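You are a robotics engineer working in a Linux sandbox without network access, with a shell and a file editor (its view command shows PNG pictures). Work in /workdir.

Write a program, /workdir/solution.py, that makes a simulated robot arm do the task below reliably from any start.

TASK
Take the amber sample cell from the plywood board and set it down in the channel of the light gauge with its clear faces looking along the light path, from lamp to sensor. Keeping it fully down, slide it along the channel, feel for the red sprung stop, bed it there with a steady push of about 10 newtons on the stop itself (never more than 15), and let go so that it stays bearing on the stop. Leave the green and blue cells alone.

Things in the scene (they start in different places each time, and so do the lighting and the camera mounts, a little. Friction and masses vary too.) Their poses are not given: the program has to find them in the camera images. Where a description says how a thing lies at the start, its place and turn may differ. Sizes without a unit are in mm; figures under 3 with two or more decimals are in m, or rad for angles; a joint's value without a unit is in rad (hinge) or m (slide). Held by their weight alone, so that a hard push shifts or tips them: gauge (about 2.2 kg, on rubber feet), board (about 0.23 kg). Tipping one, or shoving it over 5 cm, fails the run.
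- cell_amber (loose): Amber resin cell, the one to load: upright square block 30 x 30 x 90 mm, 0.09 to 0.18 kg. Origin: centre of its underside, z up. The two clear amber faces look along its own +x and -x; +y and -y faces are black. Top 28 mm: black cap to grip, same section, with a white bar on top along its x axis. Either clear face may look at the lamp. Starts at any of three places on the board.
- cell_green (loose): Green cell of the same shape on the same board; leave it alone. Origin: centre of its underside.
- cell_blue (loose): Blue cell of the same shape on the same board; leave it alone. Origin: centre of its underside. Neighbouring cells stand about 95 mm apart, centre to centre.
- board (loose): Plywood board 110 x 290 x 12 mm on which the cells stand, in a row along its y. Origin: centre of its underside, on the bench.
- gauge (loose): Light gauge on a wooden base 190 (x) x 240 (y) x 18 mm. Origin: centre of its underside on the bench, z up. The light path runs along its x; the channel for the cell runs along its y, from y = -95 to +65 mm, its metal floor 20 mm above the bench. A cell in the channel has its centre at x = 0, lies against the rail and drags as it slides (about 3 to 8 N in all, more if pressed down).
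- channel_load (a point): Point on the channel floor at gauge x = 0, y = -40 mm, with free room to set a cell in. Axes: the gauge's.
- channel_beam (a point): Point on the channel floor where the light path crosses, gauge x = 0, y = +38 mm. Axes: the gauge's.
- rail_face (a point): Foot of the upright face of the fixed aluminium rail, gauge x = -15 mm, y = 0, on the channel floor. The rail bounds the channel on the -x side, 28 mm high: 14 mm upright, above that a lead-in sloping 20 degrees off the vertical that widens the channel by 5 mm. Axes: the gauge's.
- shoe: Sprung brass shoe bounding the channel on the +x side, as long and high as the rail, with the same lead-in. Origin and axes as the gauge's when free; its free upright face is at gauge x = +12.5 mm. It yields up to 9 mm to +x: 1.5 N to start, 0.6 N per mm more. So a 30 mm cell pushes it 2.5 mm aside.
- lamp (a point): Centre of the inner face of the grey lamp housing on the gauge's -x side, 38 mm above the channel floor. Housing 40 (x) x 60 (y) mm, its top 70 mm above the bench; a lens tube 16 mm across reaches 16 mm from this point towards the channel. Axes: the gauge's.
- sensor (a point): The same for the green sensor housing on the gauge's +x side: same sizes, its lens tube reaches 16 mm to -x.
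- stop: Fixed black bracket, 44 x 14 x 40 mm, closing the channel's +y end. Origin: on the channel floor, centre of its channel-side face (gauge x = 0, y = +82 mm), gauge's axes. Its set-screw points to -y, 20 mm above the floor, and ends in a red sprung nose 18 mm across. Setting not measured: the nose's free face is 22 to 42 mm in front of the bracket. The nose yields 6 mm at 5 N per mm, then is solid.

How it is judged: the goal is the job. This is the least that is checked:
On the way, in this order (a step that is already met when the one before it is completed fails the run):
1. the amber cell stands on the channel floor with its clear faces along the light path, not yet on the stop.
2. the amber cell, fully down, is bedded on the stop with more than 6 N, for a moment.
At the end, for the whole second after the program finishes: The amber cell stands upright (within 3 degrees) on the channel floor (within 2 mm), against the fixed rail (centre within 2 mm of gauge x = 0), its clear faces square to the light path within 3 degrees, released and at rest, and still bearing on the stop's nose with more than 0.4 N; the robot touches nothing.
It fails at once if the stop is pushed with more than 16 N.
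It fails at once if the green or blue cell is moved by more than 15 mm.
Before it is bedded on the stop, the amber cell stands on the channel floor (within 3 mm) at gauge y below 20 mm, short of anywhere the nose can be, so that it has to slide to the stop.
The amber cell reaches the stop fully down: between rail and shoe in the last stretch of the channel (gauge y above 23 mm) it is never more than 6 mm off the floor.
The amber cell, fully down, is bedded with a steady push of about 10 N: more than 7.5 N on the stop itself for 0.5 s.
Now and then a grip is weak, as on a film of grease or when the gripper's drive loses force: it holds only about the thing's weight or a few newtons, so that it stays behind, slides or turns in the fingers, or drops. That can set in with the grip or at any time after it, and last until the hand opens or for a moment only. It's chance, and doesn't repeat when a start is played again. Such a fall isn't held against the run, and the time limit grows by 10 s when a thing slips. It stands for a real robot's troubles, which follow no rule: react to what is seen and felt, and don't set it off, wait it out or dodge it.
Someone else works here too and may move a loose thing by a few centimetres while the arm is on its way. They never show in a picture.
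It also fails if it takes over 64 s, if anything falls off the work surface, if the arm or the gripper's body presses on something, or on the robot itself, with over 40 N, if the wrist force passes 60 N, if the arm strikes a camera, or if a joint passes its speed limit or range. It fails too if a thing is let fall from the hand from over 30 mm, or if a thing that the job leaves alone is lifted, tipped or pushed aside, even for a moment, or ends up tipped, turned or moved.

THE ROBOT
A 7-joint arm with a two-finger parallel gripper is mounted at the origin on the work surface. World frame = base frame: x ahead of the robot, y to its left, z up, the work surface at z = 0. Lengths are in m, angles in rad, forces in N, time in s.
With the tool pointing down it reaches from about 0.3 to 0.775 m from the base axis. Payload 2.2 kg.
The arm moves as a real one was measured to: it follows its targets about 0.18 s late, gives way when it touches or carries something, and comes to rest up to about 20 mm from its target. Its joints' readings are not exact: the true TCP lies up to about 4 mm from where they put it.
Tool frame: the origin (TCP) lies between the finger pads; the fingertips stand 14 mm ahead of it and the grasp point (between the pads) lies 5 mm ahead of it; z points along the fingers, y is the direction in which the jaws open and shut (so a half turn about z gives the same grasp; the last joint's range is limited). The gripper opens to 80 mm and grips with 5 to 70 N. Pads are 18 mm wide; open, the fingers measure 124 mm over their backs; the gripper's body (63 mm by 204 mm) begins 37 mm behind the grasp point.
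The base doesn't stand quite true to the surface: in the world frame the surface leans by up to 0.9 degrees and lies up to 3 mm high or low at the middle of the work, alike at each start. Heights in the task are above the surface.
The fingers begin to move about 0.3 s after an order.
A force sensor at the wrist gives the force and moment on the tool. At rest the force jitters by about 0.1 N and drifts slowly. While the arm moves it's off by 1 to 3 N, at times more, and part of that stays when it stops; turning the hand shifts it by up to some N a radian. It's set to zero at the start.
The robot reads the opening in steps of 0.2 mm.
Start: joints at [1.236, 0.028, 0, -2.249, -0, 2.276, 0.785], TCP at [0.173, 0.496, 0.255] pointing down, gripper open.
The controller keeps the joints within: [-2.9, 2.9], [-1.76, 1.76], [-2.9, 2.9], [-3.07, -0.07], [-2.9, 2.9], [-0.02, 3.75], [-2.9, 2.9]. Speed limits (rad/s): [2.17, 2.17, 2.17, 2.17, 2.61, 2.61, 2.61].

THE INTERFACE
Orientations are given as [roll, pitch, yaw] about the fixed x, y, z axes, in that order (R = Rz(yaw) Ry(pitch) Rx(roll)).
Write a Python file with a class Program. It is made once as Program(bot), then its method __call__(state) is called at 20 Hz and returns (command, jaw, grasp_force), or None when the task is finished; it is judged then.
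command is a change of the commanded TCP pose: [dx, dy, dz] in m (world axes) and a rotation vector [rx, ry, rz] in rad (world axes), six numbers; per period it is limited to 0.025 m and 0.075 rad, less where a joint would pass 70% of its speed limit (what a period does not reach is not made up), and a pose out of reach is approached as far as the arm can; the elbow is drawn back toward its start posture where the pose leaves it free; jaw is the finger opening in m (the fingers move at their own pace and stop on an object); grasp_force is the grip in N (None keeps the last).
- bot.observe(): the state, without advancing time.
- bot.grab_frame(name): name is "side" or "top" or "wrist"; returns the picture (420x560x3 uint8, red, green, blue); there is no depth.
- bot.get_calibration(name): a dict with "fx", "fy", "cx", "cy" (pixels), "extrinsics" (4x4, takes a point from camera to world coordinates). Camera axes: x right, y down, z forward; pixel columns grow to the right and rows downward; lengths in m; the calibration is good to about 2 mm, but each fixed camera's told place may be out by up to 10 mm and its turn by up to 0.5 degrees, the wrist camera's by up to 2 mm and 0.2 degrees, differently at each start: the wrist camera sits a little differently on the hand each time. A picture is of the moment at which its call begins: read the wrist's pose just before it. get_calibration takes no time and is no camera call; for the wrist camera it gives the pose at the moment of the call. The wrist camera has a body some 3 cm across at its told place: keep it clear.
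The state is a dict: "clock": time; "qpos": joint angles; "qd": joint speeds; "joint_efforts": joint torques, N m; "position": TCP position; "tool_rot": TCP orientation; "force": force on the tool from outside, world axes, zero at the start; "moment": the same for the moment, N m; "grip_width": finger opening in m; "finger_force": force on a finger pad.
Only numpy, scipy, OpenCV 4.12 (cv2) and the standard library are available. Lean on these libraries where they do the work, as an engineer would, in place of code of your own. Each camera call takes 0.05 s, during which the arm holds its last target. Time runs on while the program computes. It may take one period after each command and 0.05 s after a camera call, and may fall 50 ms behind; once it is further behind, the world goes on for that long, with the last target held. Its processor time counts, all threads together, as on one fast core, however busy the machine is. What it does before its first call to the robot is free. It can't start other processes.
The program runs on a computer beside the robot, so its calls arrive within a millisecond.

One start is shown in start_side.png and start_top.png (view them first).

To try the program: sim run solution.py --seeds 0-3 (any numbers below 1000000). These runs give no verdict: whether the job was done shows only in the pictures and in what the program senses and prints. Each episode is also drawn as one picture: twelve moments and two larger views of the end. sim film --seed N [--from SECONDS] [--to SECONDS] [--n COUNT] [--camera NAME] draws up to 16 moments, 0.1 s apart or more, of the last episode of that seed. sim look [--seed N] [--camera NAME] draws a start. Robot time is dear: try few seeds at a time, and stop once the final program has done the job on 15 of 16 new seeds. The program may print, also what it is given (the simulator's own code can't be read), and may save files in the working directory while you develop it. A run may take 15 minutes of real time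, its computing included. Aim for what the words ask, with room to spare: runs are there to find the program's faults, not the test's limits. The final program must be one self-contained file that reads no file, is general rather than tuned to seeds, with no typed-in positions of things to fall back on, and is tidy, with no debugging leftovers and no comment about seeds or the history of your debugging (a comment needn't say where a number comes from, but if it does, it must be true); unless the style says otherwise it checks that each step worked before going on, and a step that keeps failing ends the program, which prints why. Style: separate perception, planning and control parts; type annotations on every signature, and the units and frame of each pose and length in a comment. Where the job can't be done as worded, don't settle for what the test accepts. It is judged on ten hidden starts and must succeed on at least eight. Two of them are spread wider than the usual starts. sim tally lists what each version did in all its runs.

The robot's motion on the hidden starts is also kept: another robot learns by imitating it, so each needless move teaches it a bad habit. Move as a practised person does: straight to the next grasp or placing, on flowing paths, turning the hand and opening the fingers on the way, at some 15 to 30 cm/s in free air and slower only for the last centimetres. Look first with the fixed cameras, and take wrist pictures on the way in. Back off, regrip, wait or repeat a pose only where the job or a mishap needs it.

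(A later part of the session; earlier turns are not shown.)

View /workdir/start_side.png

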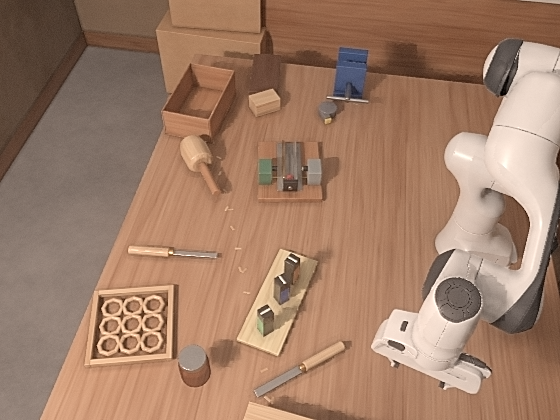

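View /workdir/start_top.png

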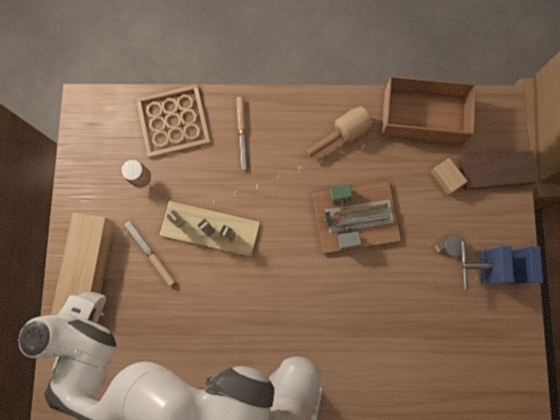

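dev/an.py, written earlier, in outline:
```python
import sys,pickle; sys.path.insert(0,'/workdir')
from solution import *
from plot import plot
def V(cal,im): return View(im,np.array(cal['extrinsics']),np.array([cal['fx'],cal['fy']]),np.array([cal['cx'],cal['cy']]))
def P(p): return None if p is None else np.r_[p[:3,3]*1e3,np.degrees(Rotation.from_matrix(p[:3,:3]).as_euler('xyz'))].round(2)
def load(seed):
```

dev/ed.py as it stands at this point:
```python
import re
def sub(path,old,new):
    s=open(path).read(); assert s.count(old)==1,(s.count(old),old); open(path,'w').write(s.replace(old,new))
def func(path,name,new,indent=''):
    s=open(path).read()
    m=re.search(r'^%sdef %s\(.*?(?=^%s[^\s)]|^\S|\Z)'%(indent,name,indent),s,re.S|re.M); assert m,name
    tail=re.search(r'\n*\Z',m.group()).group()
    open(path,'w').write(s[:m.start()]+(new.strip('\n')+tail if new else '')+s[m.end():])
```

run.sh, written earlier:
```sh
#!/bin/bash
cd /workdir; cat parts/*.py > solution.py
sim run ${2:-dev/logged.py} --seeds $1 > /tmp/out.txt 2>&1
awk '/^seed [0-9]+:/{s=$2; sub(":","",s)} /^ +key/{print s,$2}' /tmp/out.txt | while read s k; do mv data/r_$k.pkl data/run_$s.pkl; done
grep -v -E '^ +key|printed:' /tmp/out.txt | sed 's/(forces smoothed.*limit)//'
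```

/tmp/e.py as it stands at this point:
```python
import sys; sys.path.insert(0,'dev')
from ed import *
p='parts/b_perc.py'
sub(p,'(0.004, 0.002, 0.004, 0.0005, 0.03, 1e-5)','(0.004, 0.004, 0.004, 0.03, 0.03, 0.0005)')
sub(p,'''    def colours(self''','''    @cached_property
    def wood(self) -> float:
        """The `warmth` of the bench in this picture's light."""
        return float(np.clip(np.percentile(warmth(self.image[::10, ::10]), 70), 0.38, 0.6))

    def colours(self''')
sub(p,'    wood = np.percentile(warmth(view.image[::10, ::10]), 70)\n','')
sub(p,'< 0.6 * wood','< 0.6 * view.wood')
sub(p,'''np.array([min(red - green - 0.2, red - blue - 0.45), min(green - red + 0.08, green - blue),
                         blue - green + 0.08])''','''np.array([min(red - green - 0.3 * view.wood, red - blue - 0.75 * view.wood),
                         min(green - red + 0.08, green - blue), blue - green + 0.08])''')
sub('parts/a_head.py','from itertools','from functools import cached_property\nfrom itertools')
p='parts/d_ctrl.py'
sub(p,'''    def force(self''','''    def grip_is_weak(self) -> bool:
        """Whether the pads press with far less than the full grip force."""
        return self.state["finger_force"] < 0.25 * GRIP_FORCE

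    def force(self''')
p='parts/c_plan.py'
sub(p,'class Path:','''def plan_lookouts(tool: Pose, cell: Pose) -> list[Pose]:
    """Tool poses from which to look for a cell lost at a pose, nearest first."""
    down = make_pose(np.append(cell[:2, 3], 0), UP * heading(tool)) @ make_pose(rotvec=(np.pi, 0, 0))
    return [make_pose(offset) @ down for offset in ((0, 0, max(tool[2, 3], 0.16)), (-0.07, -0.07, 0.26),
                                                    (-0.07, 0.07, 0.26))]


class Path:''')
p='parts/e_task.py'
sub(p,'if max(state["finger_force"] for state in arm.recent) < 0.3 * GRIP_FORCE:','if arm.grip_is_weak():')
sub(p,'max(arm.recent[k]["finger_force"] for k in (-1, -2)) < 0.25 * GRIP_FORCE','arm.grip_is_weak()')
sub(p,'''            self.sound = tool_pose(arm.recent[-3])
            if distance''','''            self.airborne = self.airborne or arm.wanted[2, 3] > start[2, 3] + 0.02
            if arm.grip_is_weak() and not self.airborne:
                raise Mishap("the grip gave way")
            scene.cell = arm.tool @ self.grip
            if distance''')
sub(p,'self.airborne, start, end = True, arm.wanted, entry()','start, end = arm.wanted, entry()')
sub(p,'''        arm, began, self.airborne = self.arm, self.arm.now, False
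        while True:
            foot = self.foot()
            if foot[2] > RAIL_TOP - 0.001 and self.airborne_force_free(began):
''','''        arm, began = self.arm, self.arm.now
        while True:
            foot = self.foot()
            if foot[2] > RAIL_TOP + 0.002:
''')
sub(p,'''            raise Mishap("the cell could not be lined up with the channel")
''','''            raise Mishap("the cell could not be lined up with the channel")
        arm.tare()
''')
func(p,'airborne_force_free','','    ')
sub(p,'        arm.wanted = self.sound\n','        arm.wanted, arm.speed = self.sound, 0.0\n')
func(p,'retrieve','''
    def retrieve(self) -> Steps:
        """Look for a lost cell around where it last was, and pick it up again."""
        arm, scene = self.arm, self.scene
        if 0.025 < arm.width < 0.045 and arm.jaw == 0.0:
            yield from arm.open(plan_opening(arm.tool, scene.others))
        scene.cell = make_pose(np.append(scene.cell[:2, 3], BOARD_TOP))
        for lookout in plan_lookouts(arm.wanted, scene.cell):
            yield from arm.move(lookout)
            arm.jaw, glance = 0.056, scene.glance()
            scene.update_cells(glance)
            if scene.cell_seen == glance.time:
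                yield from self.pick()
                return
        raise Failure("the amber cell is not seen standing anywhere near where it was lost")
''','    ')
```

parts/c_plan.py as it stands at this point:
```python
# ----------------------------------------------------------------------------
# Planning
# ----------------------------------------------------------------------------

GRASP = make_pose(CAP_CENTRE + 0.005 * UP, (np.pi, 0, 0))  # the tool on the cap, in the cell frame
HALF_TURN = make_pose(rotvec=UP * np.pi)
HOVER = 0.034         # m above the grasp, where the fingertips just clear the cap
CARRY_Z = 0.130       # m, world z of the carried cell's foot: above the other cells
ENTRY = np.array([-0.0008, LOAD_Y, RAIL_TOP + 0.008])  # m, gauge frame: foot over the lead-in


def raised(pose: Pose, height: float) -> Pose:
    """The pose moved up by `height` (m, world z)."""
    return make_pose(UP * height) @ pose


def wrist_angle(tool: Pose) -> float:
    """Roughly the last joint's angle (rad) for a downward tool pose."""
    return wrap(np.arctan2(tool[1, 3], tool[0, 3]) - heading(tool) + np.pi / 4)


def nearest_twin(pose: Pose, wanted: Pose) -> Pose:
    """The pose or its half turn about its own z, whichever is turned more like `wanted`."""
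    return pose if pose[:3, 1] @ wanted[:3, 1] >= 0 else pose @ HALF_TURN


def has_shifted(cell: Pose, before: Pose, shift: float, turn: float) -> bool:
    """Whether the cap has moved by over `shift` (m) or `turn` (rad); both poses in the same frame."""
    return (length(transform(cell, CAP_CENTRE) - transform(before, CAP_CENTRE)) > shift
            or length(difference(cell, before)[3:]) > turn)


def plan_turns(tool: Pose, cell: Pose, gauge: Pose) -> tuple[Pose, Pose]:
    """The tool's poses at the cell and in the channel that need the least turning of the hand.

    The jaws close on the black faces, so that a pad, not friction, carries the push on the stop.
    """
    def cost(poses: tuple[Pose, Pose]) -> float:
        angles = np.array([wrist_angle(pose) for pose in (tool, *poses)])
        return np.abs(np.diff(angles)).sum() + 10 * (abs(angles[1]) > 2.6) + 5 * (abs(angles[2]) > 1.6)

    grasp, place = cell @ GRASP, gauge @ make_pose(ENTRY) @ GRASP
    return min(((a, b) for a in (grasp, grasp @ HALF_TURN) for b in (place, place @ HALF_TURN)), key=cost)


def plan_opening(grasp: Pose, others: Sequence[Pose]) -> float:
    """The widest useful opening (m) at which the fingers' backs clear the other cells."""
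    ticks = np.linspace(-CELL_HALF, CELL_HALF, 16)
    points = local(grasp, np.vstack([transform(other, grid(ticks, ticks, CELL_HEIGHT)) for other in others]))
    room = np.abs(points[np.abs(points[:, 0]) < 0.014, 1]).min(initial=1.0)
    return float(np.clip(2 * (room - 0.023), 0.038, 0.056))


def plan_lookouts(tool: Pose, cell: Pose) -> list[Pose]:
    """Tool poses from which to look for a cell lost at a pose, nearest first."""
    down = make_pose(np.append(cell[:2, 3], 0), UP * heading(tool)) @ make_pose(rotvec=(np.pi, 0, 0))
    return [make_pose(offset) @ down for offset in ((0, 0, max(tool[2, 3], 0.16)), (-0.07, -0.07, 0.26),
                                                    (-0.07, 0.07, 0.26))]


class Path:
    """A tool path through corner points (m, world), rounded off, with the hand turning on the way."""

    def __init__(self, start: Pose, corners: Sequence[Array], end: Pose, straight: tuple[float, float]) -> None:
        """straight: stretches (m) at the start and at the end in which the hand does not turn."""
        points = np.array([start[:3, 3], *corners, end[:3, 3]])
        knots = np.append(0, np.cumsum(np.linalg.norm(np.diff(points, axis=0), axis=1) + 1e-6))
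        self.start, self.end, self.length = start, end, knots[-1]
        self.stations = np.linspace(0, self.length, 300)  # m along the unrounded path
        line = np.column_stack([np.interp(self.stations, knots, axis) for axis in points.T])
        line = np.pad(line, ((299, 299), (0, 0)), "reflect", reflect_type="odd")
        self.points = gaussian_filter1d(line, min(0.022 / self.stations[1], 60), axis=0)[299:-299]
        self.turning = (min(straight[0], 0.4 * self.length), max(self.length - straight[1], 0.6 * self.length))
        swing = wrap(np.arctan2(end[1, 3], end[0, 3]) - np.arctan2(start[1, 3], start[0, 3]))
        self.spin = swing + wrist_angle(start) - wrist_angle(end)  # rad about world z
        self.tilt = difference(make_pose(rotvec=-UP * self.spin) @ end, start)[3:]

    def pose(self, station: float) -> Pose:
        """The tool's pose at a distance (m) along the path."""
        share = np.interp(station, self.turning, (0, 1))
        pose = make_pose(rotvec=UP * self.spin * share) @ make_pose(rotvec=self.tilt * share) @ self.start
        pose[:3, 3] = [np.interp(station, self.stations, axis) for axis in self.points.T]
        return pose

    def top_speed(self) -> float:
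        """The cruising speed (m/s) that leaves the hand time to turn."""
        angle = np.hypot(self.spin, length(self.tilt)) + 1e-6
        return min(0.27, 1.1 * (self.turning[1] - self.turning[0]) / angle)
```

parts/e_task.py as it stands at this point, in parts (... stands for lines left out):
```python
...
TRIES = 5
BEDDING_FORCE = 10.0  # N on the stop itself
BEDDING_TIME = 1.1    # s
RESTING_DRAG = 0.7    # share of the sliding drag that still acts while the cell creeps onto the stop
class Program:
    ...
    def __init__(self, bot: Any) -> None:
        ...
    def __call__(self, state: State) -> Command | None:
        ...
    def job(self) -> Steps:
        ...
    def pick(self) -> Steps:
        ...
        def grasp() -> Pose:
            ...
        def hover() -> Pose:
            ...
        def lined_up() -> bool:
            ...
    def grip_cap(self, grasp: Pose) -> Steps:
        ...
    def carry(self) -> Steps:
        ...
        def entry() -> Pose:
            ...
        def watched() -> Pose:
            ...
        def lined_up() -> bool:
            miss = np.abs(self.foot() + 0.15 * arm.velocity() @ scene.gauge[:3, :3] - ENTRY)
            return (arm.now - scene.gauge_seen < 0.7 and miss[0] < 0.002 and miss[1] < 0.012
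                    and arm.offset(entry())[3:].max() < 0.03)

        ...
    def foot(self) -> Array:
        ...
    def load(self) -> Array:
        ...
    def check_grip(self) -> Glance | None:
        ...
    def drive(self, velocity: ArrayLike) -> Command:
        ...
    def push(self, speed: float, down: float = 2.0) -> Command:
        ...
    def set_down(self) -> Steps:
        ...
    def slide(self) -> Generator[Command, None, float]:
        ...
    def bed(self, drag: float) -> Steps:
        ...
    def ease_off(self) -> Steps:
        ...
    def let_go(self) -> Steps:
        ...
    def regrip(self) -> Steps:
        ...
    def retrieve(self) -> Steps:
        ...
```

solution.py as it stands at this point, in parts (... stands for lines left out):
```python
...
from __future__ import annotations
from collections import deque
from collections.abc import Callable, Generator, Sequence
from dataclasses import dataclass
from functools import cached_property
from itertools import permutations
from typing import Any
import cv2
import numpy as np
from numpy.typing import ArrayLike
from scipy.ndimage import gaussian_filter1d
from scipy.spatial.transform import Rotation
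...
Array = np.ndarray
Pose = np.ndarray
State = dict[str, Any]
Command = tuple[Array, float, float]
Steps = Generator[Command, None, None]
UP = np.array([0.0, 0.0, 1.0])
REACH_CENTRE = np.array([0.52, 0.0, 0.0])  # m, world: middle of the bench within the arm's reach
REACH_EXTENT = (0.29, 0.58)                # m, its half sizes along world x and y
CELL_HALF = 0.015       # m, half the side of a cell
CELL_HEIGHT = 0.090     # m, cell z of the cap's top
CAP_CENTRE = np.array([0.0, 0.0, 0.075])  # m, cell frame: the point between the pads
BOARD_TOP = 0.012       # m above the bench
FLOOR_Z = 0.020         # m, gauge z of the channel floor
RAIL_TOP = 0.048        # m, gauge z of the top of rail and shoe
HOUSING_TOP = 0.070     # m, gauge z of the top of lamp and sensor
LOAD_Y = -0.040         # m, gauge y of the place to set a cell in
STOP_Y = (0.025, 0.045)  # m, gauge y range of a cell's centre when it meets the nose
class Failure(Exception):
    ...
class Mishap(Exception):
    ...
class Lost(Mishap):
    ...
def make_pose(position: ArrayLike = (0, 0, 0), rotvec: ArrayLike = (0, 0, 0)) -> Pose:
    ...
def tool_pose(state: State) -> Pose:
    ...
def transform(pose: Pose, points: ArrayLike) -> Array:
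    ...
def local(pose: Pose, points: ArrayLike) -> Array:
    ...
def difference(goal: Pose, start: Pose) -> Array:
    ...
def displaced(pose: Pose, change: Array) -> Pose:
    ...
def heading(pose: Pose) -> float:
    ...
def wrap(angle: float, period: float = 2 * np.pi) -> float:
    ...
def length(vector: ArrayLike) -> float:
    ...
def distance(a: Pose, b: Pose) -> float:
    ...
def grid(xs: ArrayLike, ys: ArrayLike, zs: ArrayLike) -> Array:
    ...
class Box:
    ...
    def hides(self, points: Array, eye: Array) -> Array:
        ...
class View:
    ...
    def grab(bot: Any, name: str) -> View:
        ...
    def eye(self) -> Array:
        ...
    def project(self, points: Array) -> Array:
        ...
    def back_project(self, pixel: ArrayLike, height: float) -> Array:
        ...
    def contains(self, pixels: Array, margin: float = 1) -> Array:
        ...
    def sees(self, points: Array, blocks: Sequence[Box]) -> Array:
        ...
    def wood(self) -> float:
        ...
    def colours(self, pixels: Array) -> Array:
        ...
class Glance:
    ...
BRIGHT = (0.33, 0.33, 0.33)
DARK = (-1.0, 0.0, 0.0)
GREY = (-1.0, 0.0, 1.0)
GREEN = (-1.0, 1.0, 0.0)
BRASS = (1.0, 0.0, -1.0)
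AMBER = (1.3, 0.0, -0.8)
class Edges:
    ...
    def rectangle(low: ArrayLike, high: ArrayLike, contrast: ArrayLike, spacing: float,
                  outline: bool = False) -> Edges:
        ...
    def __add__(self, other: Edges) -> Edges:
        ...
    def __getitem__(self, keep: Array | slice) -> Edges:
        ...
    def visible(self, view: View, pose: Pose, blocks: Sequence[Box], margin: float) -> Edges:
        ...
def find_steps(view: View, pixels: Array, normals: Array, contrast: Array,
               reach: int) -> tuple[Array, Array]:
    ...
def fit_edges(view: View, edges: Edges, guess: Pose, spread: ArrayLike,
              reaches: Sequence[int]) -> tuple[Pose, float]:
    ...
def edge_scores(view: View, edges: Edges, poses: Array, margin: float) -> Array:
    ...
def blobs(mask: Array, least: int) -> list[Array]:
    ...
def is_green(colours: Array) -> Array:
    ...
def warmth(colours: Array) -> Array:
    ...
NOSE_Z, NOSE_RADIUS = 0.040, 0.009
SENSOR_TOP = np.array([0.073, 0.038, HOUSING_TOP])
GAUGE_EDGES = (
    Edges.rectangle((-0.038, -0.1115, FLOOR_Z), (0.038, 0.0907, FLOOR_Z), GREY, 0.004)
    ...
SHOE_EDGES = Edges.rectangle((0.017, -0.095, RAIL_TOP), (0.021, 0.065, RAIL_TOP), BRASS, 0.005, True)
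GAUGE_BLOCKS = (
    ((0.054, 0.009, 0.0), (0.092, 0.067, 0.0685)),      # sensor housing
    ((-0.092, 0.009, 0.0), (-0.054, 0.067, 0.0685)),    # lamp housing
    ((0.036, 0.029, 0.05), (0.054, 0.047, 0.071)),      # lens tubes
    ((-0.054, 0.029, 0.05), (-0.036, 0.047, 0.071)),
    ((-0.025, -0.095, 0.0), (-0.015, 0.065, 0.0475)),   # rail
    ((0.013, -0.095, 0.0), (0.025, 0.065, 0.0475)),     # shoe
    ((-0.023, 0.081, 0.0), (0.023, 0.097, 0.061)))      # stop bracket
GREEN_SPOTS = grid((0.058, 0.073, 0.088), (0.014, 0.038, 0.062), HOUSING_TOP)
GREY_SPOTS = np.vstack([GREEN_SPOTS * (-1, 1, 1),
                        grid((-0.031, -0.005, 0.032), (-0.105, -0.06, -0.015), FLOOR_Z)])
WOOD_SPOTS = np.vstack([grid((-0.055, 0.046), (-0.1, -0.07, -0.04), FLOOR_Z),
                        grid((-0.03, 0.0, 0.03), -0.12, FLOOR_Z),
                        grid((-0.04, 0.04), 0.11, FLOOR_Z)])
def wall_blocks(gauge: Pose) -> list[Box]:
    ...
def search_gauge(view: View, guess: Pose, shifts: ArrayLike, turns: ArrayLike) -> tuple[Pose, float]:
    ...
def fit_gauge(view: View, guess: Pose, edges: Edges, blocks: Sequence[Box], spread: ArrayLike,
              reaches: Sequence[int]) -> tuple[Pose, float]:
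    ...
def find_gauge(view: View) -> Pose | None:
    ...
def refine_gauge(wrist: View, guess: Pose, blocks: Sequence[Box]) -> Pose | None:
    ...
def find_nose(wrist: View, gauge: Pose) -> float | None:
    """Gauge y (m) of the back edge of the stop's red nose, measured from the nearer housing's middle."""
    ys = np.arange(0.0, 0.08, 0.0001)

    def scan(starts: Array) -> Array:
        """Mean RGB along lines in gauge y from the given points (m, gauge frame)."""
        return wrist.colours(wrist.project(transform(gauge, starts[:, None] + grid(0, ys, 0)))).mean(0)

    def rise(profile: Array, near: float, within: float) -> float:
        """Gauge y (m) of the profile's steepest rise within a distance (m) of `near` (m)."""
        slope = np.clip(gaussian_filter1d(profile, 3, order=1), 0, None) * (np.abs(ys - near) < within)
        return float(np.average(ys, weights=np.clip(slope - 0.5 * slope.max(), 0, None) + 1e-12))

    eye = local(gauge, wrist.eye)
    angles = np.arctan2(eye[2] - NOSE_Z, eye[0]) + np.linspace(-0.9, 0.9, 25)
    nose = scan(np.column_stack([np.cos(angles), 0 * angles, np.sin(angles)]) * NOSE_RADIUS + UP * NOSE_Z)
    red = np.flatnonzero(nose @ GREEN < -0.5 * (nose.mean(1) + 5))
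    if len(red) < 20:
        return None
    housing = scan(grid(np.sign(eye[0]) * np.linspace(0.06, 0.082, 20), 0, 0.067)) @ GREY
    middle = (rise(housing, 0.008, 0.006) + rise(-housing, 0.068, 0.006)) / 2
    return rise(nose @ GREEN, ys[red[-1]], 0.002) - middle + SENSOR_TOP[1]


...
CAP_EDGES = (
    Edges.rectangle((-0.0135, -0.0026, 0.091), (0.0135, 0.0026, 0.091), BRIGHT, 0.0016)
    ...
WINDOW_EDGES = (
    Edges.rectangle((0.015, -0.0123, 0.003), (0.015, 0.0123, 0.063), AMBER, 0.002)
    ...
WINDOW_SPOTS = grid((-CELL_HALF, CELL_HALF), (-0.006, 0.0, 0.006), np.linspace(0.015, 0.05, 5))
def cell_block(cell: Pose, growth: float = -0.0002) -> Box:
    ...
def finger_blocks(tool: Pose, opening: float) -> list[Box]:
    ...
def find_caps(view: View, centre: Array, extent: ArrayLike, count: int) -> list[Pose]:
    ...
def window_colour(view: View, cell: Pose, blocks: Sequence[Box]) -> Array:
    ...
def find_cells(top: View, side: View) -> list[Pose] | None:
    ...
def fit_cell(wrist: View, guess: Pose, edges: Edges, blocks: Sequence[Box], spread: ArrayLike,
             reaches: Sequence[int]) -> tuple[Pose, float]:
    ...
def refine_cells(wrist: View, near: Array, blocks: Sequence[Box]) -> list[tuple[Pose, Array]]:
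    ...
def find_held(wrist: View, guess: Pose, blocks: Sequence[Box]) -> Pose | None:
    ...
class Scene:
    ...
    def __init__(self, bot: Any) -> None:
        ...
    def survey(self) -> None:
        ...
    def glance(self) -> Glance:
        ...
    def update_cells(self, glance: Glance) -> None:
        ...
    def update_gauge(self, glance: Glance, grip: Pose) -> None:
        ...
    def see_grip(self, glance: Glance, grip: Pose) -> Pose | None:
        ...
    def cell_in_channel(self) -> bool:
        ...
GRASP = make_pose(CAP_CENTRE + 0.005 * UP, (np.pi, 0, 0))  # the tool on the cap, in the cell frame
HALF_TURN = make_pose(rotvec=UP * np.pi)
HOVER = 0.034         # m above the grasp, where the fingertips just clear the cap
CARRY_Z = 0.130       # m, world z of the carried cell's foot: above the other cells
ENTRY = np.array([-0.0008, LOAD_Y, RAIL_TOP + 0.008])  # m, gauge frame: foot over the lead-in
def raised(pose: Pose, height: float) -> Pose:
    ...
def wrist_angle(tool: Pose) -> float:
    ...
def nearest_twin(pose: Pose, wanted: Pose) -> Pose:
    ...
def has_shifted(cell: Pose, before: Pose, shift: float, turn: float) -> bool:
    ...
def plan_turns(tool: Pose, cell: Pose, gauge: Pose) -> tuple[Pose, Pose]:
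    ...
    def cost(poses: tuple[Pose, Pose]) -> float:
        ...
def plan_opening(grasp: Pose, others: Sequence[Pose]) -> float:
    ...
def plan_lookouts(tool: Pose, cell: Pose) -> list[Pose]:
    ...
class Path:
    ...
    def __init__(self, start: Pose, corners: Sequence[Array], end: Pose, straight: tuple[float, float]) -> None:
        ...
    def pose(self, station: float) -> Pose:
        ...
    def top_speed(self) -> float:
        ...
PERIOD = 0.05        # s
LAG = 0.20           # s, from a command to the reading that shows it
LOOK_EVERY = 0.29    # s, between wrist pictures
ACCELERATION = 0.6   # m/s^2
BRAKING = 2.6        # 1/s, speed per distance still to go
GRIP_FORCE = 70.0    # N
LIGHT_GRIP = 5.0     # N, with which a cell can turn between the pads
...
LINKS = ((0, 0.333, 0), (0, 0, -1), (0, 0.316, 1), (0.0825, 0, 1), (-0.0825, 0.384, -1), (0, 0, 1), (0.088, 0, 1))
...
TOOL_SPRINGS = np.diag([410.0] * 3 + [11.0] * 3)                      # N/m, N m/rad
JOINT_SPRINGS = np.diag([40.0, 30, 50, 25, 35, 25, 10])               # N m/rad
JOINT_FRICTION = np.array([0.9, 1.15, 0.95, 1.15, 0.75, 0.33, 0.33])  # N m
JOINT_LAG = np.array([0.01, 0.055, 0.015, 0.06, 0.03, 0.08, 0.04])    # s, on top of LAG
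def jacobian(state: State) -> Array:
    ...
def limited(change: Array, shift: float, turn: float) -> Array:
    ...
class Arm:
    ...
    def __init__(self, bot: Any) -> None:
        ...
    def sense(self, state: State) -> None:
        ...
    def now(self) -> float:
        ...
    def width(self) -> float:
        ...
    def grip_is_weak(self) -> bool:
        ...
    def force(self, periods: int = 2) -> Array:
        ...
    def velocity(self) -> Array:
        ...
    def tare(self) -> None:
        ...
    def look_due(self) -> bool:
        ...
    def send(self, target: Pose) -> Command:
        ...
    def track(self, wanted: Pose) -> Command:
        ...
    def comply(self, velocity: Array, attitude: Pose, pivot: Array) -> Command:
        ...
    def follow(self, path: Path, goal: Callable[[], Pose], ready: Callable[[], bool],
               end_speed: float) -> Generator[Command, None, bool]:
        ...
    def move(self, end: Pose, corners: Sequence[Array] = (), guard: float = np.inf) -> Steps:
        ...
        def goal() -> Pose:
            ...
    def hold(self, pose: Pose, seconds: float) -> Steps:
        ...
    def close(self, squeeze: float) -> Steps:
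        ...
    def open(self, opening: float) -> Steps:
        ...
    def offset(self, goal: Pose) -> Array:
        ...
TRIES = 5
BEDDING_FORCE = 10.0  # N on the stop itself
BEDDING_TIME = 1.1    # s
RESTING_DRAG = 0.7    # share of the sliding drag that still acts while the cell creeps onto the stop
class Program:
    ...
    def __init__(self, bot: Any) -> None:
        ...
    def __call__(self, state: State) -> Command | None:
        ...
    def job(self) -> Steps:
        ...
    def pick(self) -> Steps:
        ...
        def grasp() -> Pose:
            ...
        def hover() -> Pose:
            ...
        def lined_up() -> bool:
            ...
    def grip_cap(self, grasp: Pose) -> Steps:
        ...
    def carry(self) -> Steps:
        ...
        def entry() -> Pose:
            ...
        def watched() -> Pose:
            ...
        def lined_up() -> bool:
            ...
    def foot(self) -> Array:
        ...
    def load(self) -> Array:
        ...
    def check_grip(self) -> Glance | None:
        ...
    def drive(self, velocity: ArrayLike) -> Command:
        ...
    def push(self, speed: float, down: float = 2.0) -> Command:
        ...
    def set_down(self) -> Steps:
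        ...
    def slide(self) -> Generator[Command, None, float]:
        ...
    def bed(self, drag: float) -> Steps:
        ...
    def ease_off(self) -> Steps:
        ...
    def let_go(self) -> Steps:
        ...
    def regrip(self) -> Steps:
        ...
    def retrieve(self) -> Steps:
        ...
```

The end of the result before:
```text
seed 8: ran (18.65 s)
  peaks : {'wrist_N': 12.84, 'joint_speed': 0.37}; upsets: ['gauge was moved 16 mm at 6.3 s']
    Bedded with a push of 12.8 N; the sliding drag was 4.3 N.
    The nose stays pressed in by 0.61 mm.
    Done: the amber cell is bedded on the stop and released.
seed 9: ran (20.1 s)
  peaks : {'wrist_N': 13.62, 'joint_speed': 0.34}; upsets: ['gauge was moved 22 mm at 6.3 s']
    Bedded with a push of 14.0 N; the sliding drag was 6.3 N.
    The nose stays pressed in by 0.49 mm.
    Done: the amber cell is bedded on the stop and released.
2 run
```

```bash
cd /workdir; dev/run.sh 10-17 | grep -v -E 'drawn|Done'; python3 dev/nose.py 8 9 10 11 12 13 14 15 16 17; python3 dev/an.py 9
```

View /workdir/pics/p.png

```text
seed 10: ran (20.55 s)
  peaks : {'wrist_N': 14.38, 'joint_speed': 0.33}
    Bedded with a push of 14.1 N; the sliding drag was 6.0 N.
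    The nose stays pressed in by 0.65 mm.
seed 11: ran (19.7 s)
  peaks : {'wrist_N': 13.5, 'joint_speed': 0.28}
    Bedded with a push of 13.0 N; the sliding drag was 4.2 N.
    The nose stays pressed in by 0.49 mm.
seed 12: ran (19.85 s)
  peaks : {'wrist_N': 14.1, 'joint_speed': 0.41}
    Bedded with a push of 13.7 N; the sliding drag was 5.5 N.
    The nose stays pressed in by 0.46 mm.
seed 13: ran (23.15 s)
  peaks : {'wrist_N': 13.74, 'joint_speed': 0.35}; upsets: ['gauge was moved 32 mm at 8.1 s']
    Mishap at 4.7 s: the grip gave way.
    Bedded with a push of 13.8 N; the sliding drag was 5.7 N.
    The nose stays pressed in by 0.72 mm.
seed 14: ran (19.35 s)
  peaks : {'wrist_N': 13.41, 'joint_speed': 0.3}
    Bedded with a push of 13.1 N; the sliding drag was 4.8 N.
    The nose stays pressed in by 0.60 mm.
seed 15: ran (19.15 s)
  peaks : {'wrist_N': 14.01, 'joint_speed': 0.31}
    Bedded with a push of 13.7 N; the sliding drag was 5.6 N.
    The nose stays pressed in by 0.80 mm.
seed 16: ran (20.85 s)
  peaks : {'wrist_N': 13.0, 'joint_speed': 0.35}; upsets: ['gauge was moved 20 mm at 5.7 s']
    Bedded with a push of 12.8 N; the sliding drag was 4.1 N.
    The nose stays pressed in by 0.52 mm.
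seed 17: ran (19.5 s)
  peaks : {'wrist_N': 12.56, 'joint_speed': 0.52}
    Bedded with a push of 12.7 N; the sliding drag was 4.3 N.
    The nose stays pressed in by 0.47 mm.
8 run
8 | free 50.26 | slide -2.1 -1.4 -0.7 0.0 2.3 4.7 | bed 7.6 9.7 10.8 11.3 11.2 11.2 | ease  | let_go 3.0
9 | free 53.80 | slide -2.0 -0.9 -0.7 0.0 0.8 4.0 | bed 6.6 8.4 10.2 10.6 10.8 10.9 | ease  | let_go 3.2
10 | free 58.03 | slide -2.0 -1.6 -1.2 -0.7 0.0 0.7 3.5 5.8 | bed 7.9 10.0 10.8 11.4 11.7 11.6 | ease  | let_go 4.0
11 | free 65.07 | slide -4.8 -3.7 -3.3 -2.7 -1.9 -1.1 0.0 2.5 4.6 | bed 6.9 9.5 10.2 11.5 11.8 11.9 | ease  | let_go 2.4
12 | free 54.19 | slide -1.5 -1.0 -0.7 0.0 2.6 4.1 | bed 6.1 8.2 10.0 10.9 10.9 11.2 | ease  | let_go 2.3
13 | free 67.09 | slide -4.0 -3.6 -3.1 -2.5 -2.1 -1.4 -1.0 0.0 3.4 5.7 | bed 7.5 8.8 9.9 10.5 10.8 11.4 | ease  | let_go 3.6
14 | free 55.23 | slide -2.2 -1.9 -1.4 -0.8 0.0 2.8 5.3 | bed 7.1 8.7 9.8 10.3 10.6 10.9 | ease  | let_go 3.0
15 | free 56.90 | slide -2.7 -1.9 -1.3 -0.6 0.0 2.1 3.6 | bed 6.1 8.0 9.3 9.6 9.7 9.3 | ease  | let_go 4.0
16 | free 67.38 | slide -4.1 -3.8 -3.4 -3.0 -2.5 -1.9 -0.9 0.0 2.6 4.0 | bed 5.9 7.8 9.6 10.1 10.6 10.6 10.6 | ease  | let_go 2.6
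17 | free 55.05 | slide -2.9 -1.6 -1.2 -0.6 0.0 2.6 4.1 | bed 6.8 9.2 10.1 10.8 10.9 11.1 | ease  | let_go 2.4
```

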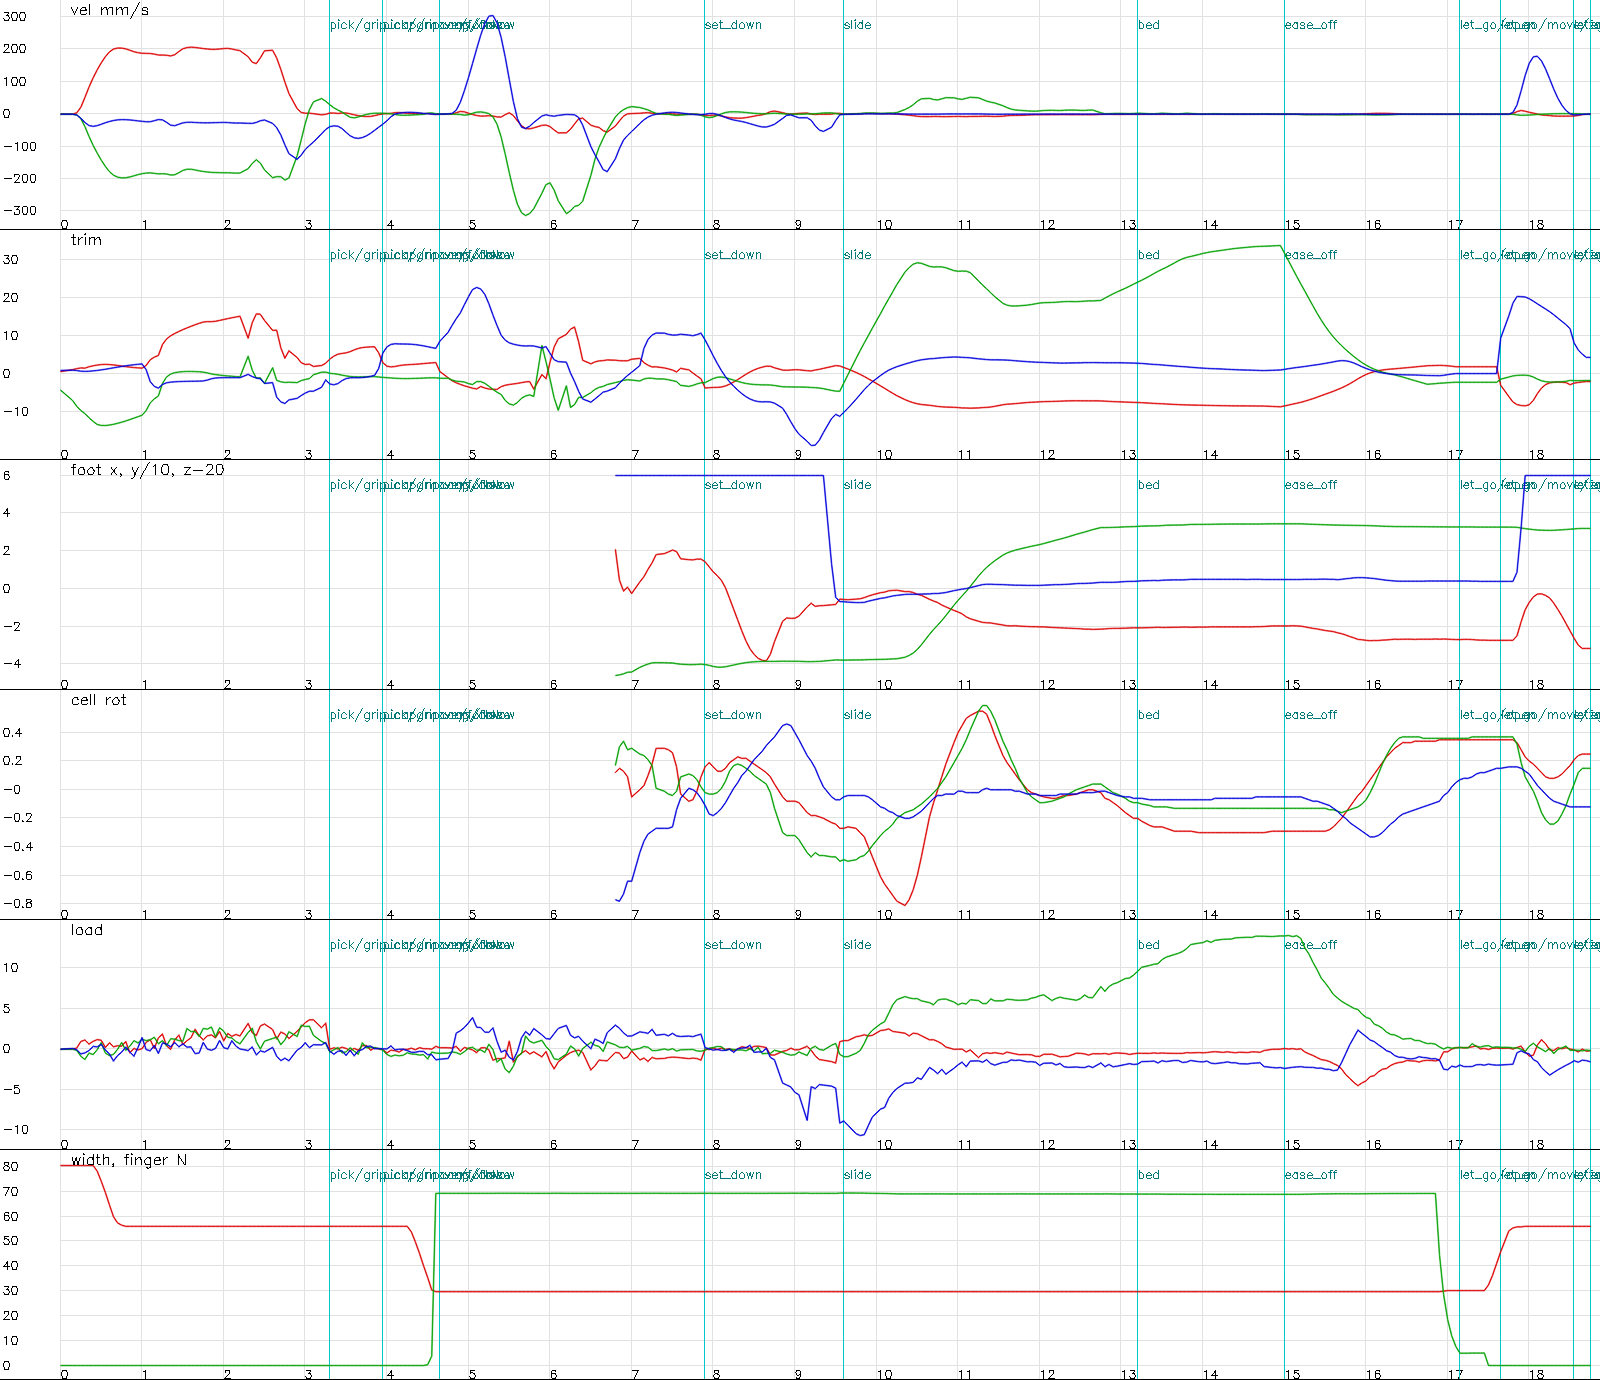

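```bash
cd /workdir; cat > dev/stats.py <<'E'
from an import *
tk=np.linspace(-.015,.015,7); SURF=grid(tk,tk,np.linspace(0,.09,13))
def boxd(c,p): q=np.abs(local(c,p)-(0,0,.045))-(.015,.015,.045); return np.linalg.norm(q.clip(0),axis=1).min()
for seed in sys.argv[1:]:
    L,pics=load(seed); t=np.array([l['st']['clock'] for l in L]); p=np.array([l['st']['position'] for l in L]); v=np.linalg.norm(np.gradient(p,t,axis=0),axis=1); ph=[l['phase'] for l in L]; dt=np.gradient(t)
    foot=np.array([local(l['gauge'],(tool_pose(l['st'])@l['grip'])[:3,3]) for l in L])*1e3
    m=lambda *k:np.array([any(x in q for x in k) for q in ph])
    if not m('bed').any(): print(seed,'no bed'); continue
    w1=dt[m('pick')&~m('close')&(v<.015)&(t>1)].sum(); w2=dt[m('carry','set_down')&(v<.012)&(abs(foot[:,1]+40)<20)&(foot[:,2]>45)].sum()
    i=np.flatnonzero(m('set_down')&(foot[:,2]<48.5))[0]; b=np.flatnonzero(m('bed'))[-1]; c=np.flatnonzero(m('carry'))[0]; fd=cd=1
    for l in L:
        if l['st']['clock']>t[c]+3: break
        T=tool_pose(l['st']); w=l['st']['grip_width']/2; F=np.array([(x,s*(w+y),z) for x in(-.01,0,.01) for s in(-1,1) for y,z in((0,.014),(.014,.014),(.015,-.004),(.02,-.012),(.023,-.02))])
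        for o in L[c]['others']:
            fd=min(fd,boxd(o,transform(T,F)))
            if 'carry' in l['phase']: cd=min(cd,boxd(o,transform(T@l['grip'],SURF)))
    k=np.flatnonzero(m('close'))[8]; off=local(L[k]['cell'],p[k])*1e3
    st,cal,im,_,_=pics[-1]; view=V(cal,im); bl=finger_blocks(tool_pose(st),st['grip_width']); cell=tool_pose(L[b]['st'])@L[b]['grip']; g=L[b]['gauge']
    st2,cal2,im2,_,_=[q for q in pics if 'let_go' in q[4]][-1]; e=find_held(V(cal2,im2),cell,finger_blocks(tool_pose(st2),st2['grip_width'])+wall_blocks(g))
    print(seed,'wait %.2f %.2f'%(w1,w2),'grasp',off.round(1),'entry x %.1f'%(foot[i,0]-foot[b,0]),'bed',foot[b].round(1),'clear f %.0f c %.0f'%(fd*1e3,cd*1e3),'end',None if e is None else P(nearest_twin(np.linalg.inv(g)@e,np.eye(4)))[3:].round(1))
E
python3 dev/stats.py 8 9 10 11 12 13 14 15 16 17; for z in 0.069 0.0695; do sed "s/20), 0, 0.067)/20), 0, $z)/" parts/*.py > solution.py; echo $z; python3 dev/nose.py 8 9 10 11 13 14 15 16; done; python3 dev/an.py 13 3 9
```

View /workdir/pics/p.png

```text
8 wait 0.00 0.25 grasp [ 0.4 -1.4 78.3] entry x 2.2 bed [-1.6 32.  21.2] clear f 5 c 26 end [ 0.3 -0.6 -0.1]
9 wait 0.00 0.90 grasp [ 0.5  0.4 80.8] entry x -1.5 bed [-2.  34.4 20.5] clear f 17 c 48 end [ 0.4  0.1 -0. ]
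10 wait 0.00 0.20 grasp [-0.1  0.5 80.9] entry x 0.5 bed [-1.8 39.  21.4] clear f 29 c 25 end [ 0.3 -0.4 -0. ]
11 wait 0.00 0.25 grasp [-0.7  1.3 79.7] entry x 2.0 bed [-2.4 44.9 22.1] clear f 42 c 40 end [ 0.3 -0.4 -0.1]
12 wait 0.00 0.20 grasp [ 0.3  1.6 79.3] entry x -1.8 bed [ 1.5 35.4 19.3] clear f 69 c 29 end [ 0.9 -0.  -0. ]
13 wait 0.00 0.05 grasp [ 0.5  0.7 81. ] entry x -0.7 bed [-2.4 48.  21.3] clear f 38 c 42 end [ 0.1 -0.3 -0. ]
14 wait 0.00 0.00 grasp [-0.2  0.8 79.2] entry x 2.5 bed [-1.6 36.5 20.2] clear f 37 c 36 end [ 0.2  0.1 -0.1]
15 wait 0.00 0.00 grasp [ 0.7  0.3 79.4] entry x 3.4 bed [-3.2 36.6 21.3] clear f 39 c 38 end [ 0.3  0.1 -0.1]
16 wait 0.00 0.25 grasp [-0.5  0.8 78.5] entry x 3.2 bed [-2.3 48.2 20.8] clear f 10 c 31 end [ 0.1 -0.1 -0. ]
17 wait 0.00 0.15 grasp [ 0.4 -1.5 79.1] entry x 1.4 bed [-1.3 36.1 21. ] clear f 41 c 74 end [ 0.3 -0.5 -0. ]
0.069
8 | free 50.16 | slide -0.4 -0.7 -0.3 0.0 2.0 4.4 | bed 7.2 9.2 10.4 10.8 10.7 10.7 | ease  | let_go 2.6
9 | free 53.58 | slide -0.7 -0.3 -0.3 0.0 0.4 3.5 | bed 6.0 7.9 9.6 10.0 10.2 10.2 | ease  | let_go 2.8
10 | free 57.81 | slide -0.7 -0.6 -0.5 -0.4 0.0 0.4 3.0 5.3 | bed 7.4 9.4 10.2 10.8 11.0 11.0 | ease  | let_go 3.5
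11 | free 64.64 | slide -2.3 -1.9 -1.8 -1.6 -1.1 -0.8 0.0 2.2 4.2 | bed 6.5 9.0 9.8 11.0 11.3 11.4 | ease  | let_go 1.9
13 | free 66.64 | slide -1.6 -1.5 -1.4 -1.2 -1.1 -0.7 -0.6 0.0 3.1 5.5 | bed 7.2 8.5 9.6 10.1 10.5 11.0 | ease  | let_go 3.4
14 | free 54.96 | slide -0.8 -0.9 -0.7 -0.4 0.0 2.7 5.0 | bed 6.8 8.4 9.4 9.9 10.2 10.6 | ease  | let_go 2.8
15 | free 56.70 | slide -1.1 -0.9 -0.6 -0.4 0.0 1.8 3.2 | bed 5.7 7.5 8.8 9.1 9.2 8.8 | ease  | let_go 3.6
16 | free 66.90 | slide -1.6 -1.6 -1.6 -1.6 -1.3 -1.1 -0.5 0.0 2.5 3.8 | bed 5.6 7.5 9.2 9.8 10.2 10.2 10.3 | ease  | let_go 2.4
0.0695
8 | free 50.14 | slide -0.0 -0.5 -0.3 0.0 1.9 4.2 | bed 7.1 9.1 10.2 10.6 10.5 10.5 | ease  | let_go 2.5
9 | free 53.53 | slide -0.4 -0.1 -0.3 0.0 0.3 3.4 | bed 5.9 7.7 9.4 9.8 10.0 10.1 | ease  | let_go 2.6
10 | free 57.75 | slide -0.3 -0.3 -0.3 -0.3 0.0 0.3 2.9 5.2 | bed 7.2 9.3 10.0 10.7 10.9 10.8 | ease  | let_go 3.5
11 | free 64.53 | slide -1.7 -1.4 -1.5 -1.3 -1.0 -0.7 0.0 2.1 4.2 | bed 6.4 8.9 9.7 10.8 11.1 11.3 | ease  | let_go 1.8
13 | free 66.52 | slide -1.0 -1.0 -0.9 -0.8 -0.8 -0.5 -0.5 0.0 3.1 5.4 | bed 7.1 8.4 9.5 10.0 10.4 10.9 | ease  | let_go 3.4
14 | free 54.89 | slide -0.4 -0.6 -0.5 -0.4 0.0 2.6 4.9 | bed 6.7 8.3 9.3 9.8 10.1 10.5 | ease  | let_go 2.7
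15 | free 56.65 | slide -0.7 -0.7 -0.4 -0.2 0.0 1.7 3.1 | bed 5.6 7.4 8.7 9.0 9.1 8.7 | ease  | let_go 3.5
16 | free 66.78 | slide -0.9 -1.1 -1.1 -1.2 -1.1 -0.9 -0.4 0.0 2.4 3.7 | bed 5.5 7.4 9.2 9.7 10.1 10.1 10.2 | ease  | let_go 2.4
```

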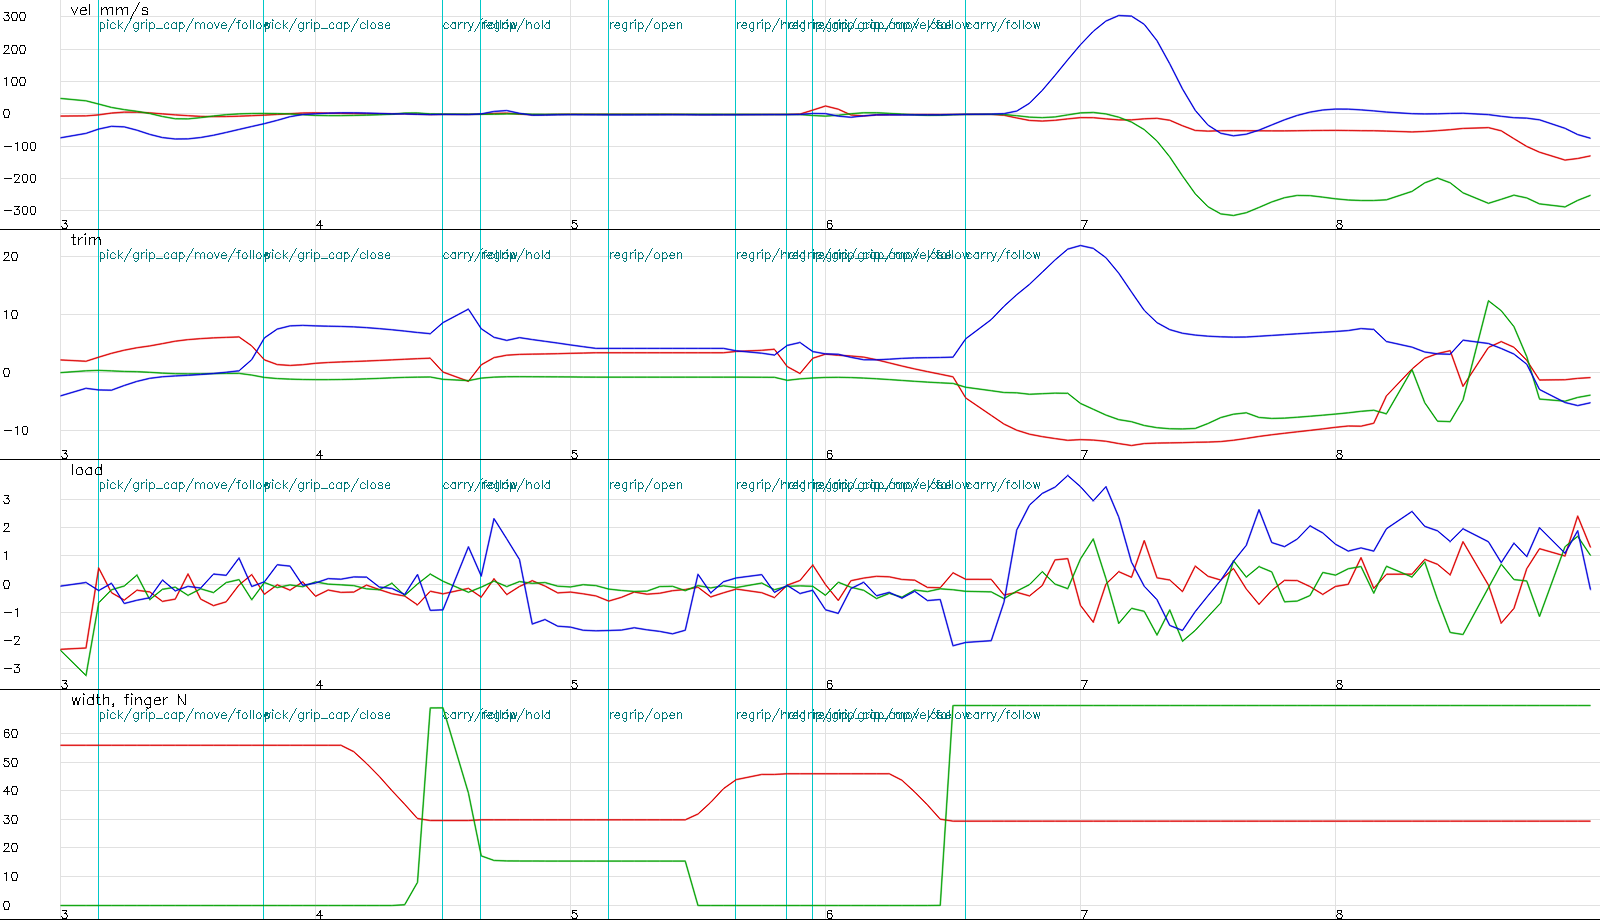

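```bash
cd /workdir; cat > /tmp/e.py <<'E'
import sys; sys.path.insert(0,'dev')
from ed import *
sub('parts/b_perc.py','20), 0, 0.067)','20), 0, HOUSING_TOP)')
sub('parts/d_ctrl.py','< 0.25 * GRIP_FORCE','< 0.4 * GRIP_FORCE')
sub('parts/c_plan.py','[-0.0008, LOAD_Y, RAIL_TOP + 0.008]','[-0.002, LOAD_Y, RAIL_TOP + 0.003]')
p='parts/e_task.py'
sub(p,'miss[0] < 0.002 and','miss[0] < 0.0025 and')
sub('dev/stats.py',"foot[i,0]-foot[b,0]","foot[i,0]-foot[np.flatnonzero(m('set_down')&(foot[:,2]<28))[0],0]")
E
python3 /tmp/e.py
cat > dev/faulty.py <<'E'
import json
exec(open('/workdir/dev/logged.py').read())
Logged=Program
class Program(Logged):
    """fault = [phase, delay, kind]"""
    def __init__(s,bot):
        super().__init__(bot); q=json.load(open('/workdir/dev/fault.json')); s.fault=q; s.t0=None; s.on=False; s.done=False; print('FAULT',q)
    def __call__(s,st):
        ph,delay,kind=s.fault; t=st['clock']
        if s.t0 is None and ph in s.b.phase: s.t0=t
        if s.t0 is not None and not s.done and t>=s.t0+delay: s.on=True
        if s.on and kind!='drive': st=dict(st,finger_force=70.)
        c=super().__call__(st)
        if c is None or not s.on: return c
        if c[1]>0: s.on=False; s.done=True; return c
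        if kind in('drive','hidden'): return c[0],c[1],5.
        if t<s.t0+delay+kind: return c[0],.0305,5.
        return c[0],c[1],5.
E
f(){ echo "$2" > dev/fault.json; dev/run.sh $1 dev/faulty.py | grep -v -E 'drawn|1 run'; }
f 18 '["slide",1.2,"drive"]'; f 19 '["bed",0.8,"hidden"]'; f 20 '["carry",2.0,"hidden"]'; python3 dev/nose.py 18 19 20; sim tally | tail -12
```

```text
seed 18: ran (26.7 s)
  peaks : {'wrist_N': 12.93, 'joint_speed': 0.4}; upsets: ['gauge was moved 35 mm at 5.6 s']
    FAULT ['slide', 1.2, 'drive']
    Mishap at 9.2 s: the grip gave way.
    Mishap at 10.2 s: the cell no longer stands between the fingers.
    Mishap at 14.5 s: the grip gave way.
    Bedded with a push of 12.9 N; the sliding drag was 5.1 N.
    The nose stays pressed in by 0.27 mm.
    Done: the amber cell is bedded on the stop and released.
seed 19: ran (28.4 s)
  peaks : {'wrist_N': 14.09, 'joint_speed': 0.44}
    FAULT ['bed', 0.8, 'hidden']
    Mishap at 13.8 s: the grip gave way.
    Bedded with a push of 14.3 N; the sliding drag was 6.5 N.
    The nose stays pressed in by 0.58 mm.
    Done: the amber cell is bedded on the stop and released.
seed 20: ran (23.2 s)
  peaks : {'wrist_N': 13.43, 'joint_speed': 0.29}; upsets: ['gauge was moved 26 mm at 3.6 s']
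    FAULT ['carry', 2.0, 'hidden']
    Mishap at 9.6 s: the cell slid in the fingers.
    Bedded with a push of 13.5 N; the sliding drag was 5.1 N.
    The nose stays pressed in by 0.60 mm.
    Done: the amber cell is bedded on the stop and released.
18 | free 48.54 | slide -0.5 0.0 0.4 3.8 | bed 6.0 8.4 9.6 10.0 10.1 10.0 | ease  | let_go 1.4
19 | free 61.94 | slide 0.0 -0.3 -0.2 -0.4 -0.2 -0.1 0.4 3.0 5.3 1.1 0.8 0.3 -0.0 0.0 -0.1 -0.0 -0.4 -0.5 -0.5 -0.3 -0.3 0.0 2.6 5.6 | bed 8.0 10.1 10.8 8.1 9.4 10.0 10.0 10.0 | ease  | let_go 2.9
20 | free 59.91 | slide 0.0 -0.5 -0.5 -0.3 -0.6 0.0 2.3 4.5 | bed 7.0 9.4 10.2 10.2 10.3 | ease  | let_go 3.0
version 1, dev/probe0.py: 2 runs, on seeds 0-1; peak wrist force 0 N, highest fall 0 mm, largest shift of a thing to be left alone 10 mm
version 2, dev/probe0.py: 24 runs, on seeds 0-23; peak wrist force 0 N, highest fall 0 mm, largest shift of a thing to be left alone 16 mm
version 3, dev/probe1.py: 1 runs, on seeds 0; peak wrist force 1 N, highest fall 0 mm, largest shift of a thing to be left alone 5 mm
version 4, dev/logged.py: 1 runs, on seeds 0; peak wrist force 15 N, highest fall 0 mm, largest shift of a thing to be left alone 5 mm
version 5, dev/logged.py: 10 runs, on seeds 0-5; peak wrist force 18 N, highest fall 0 mm, largest shift of a thing to be left alone 11 mm
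version 6, dev/logged.py: 16 runs, on seeds 4-17; peak wrist force 14 N, highest fall 0 mm, largest shift of a thing to be left alone 15 mm
version 7, dev/faulty.py: 3 runs, on seeds 18-20; peak wrist force 14 N, highest fall 0 mm, largest shift of a thing to be left alone 7 mm
The program as it stands hasn't run.
```

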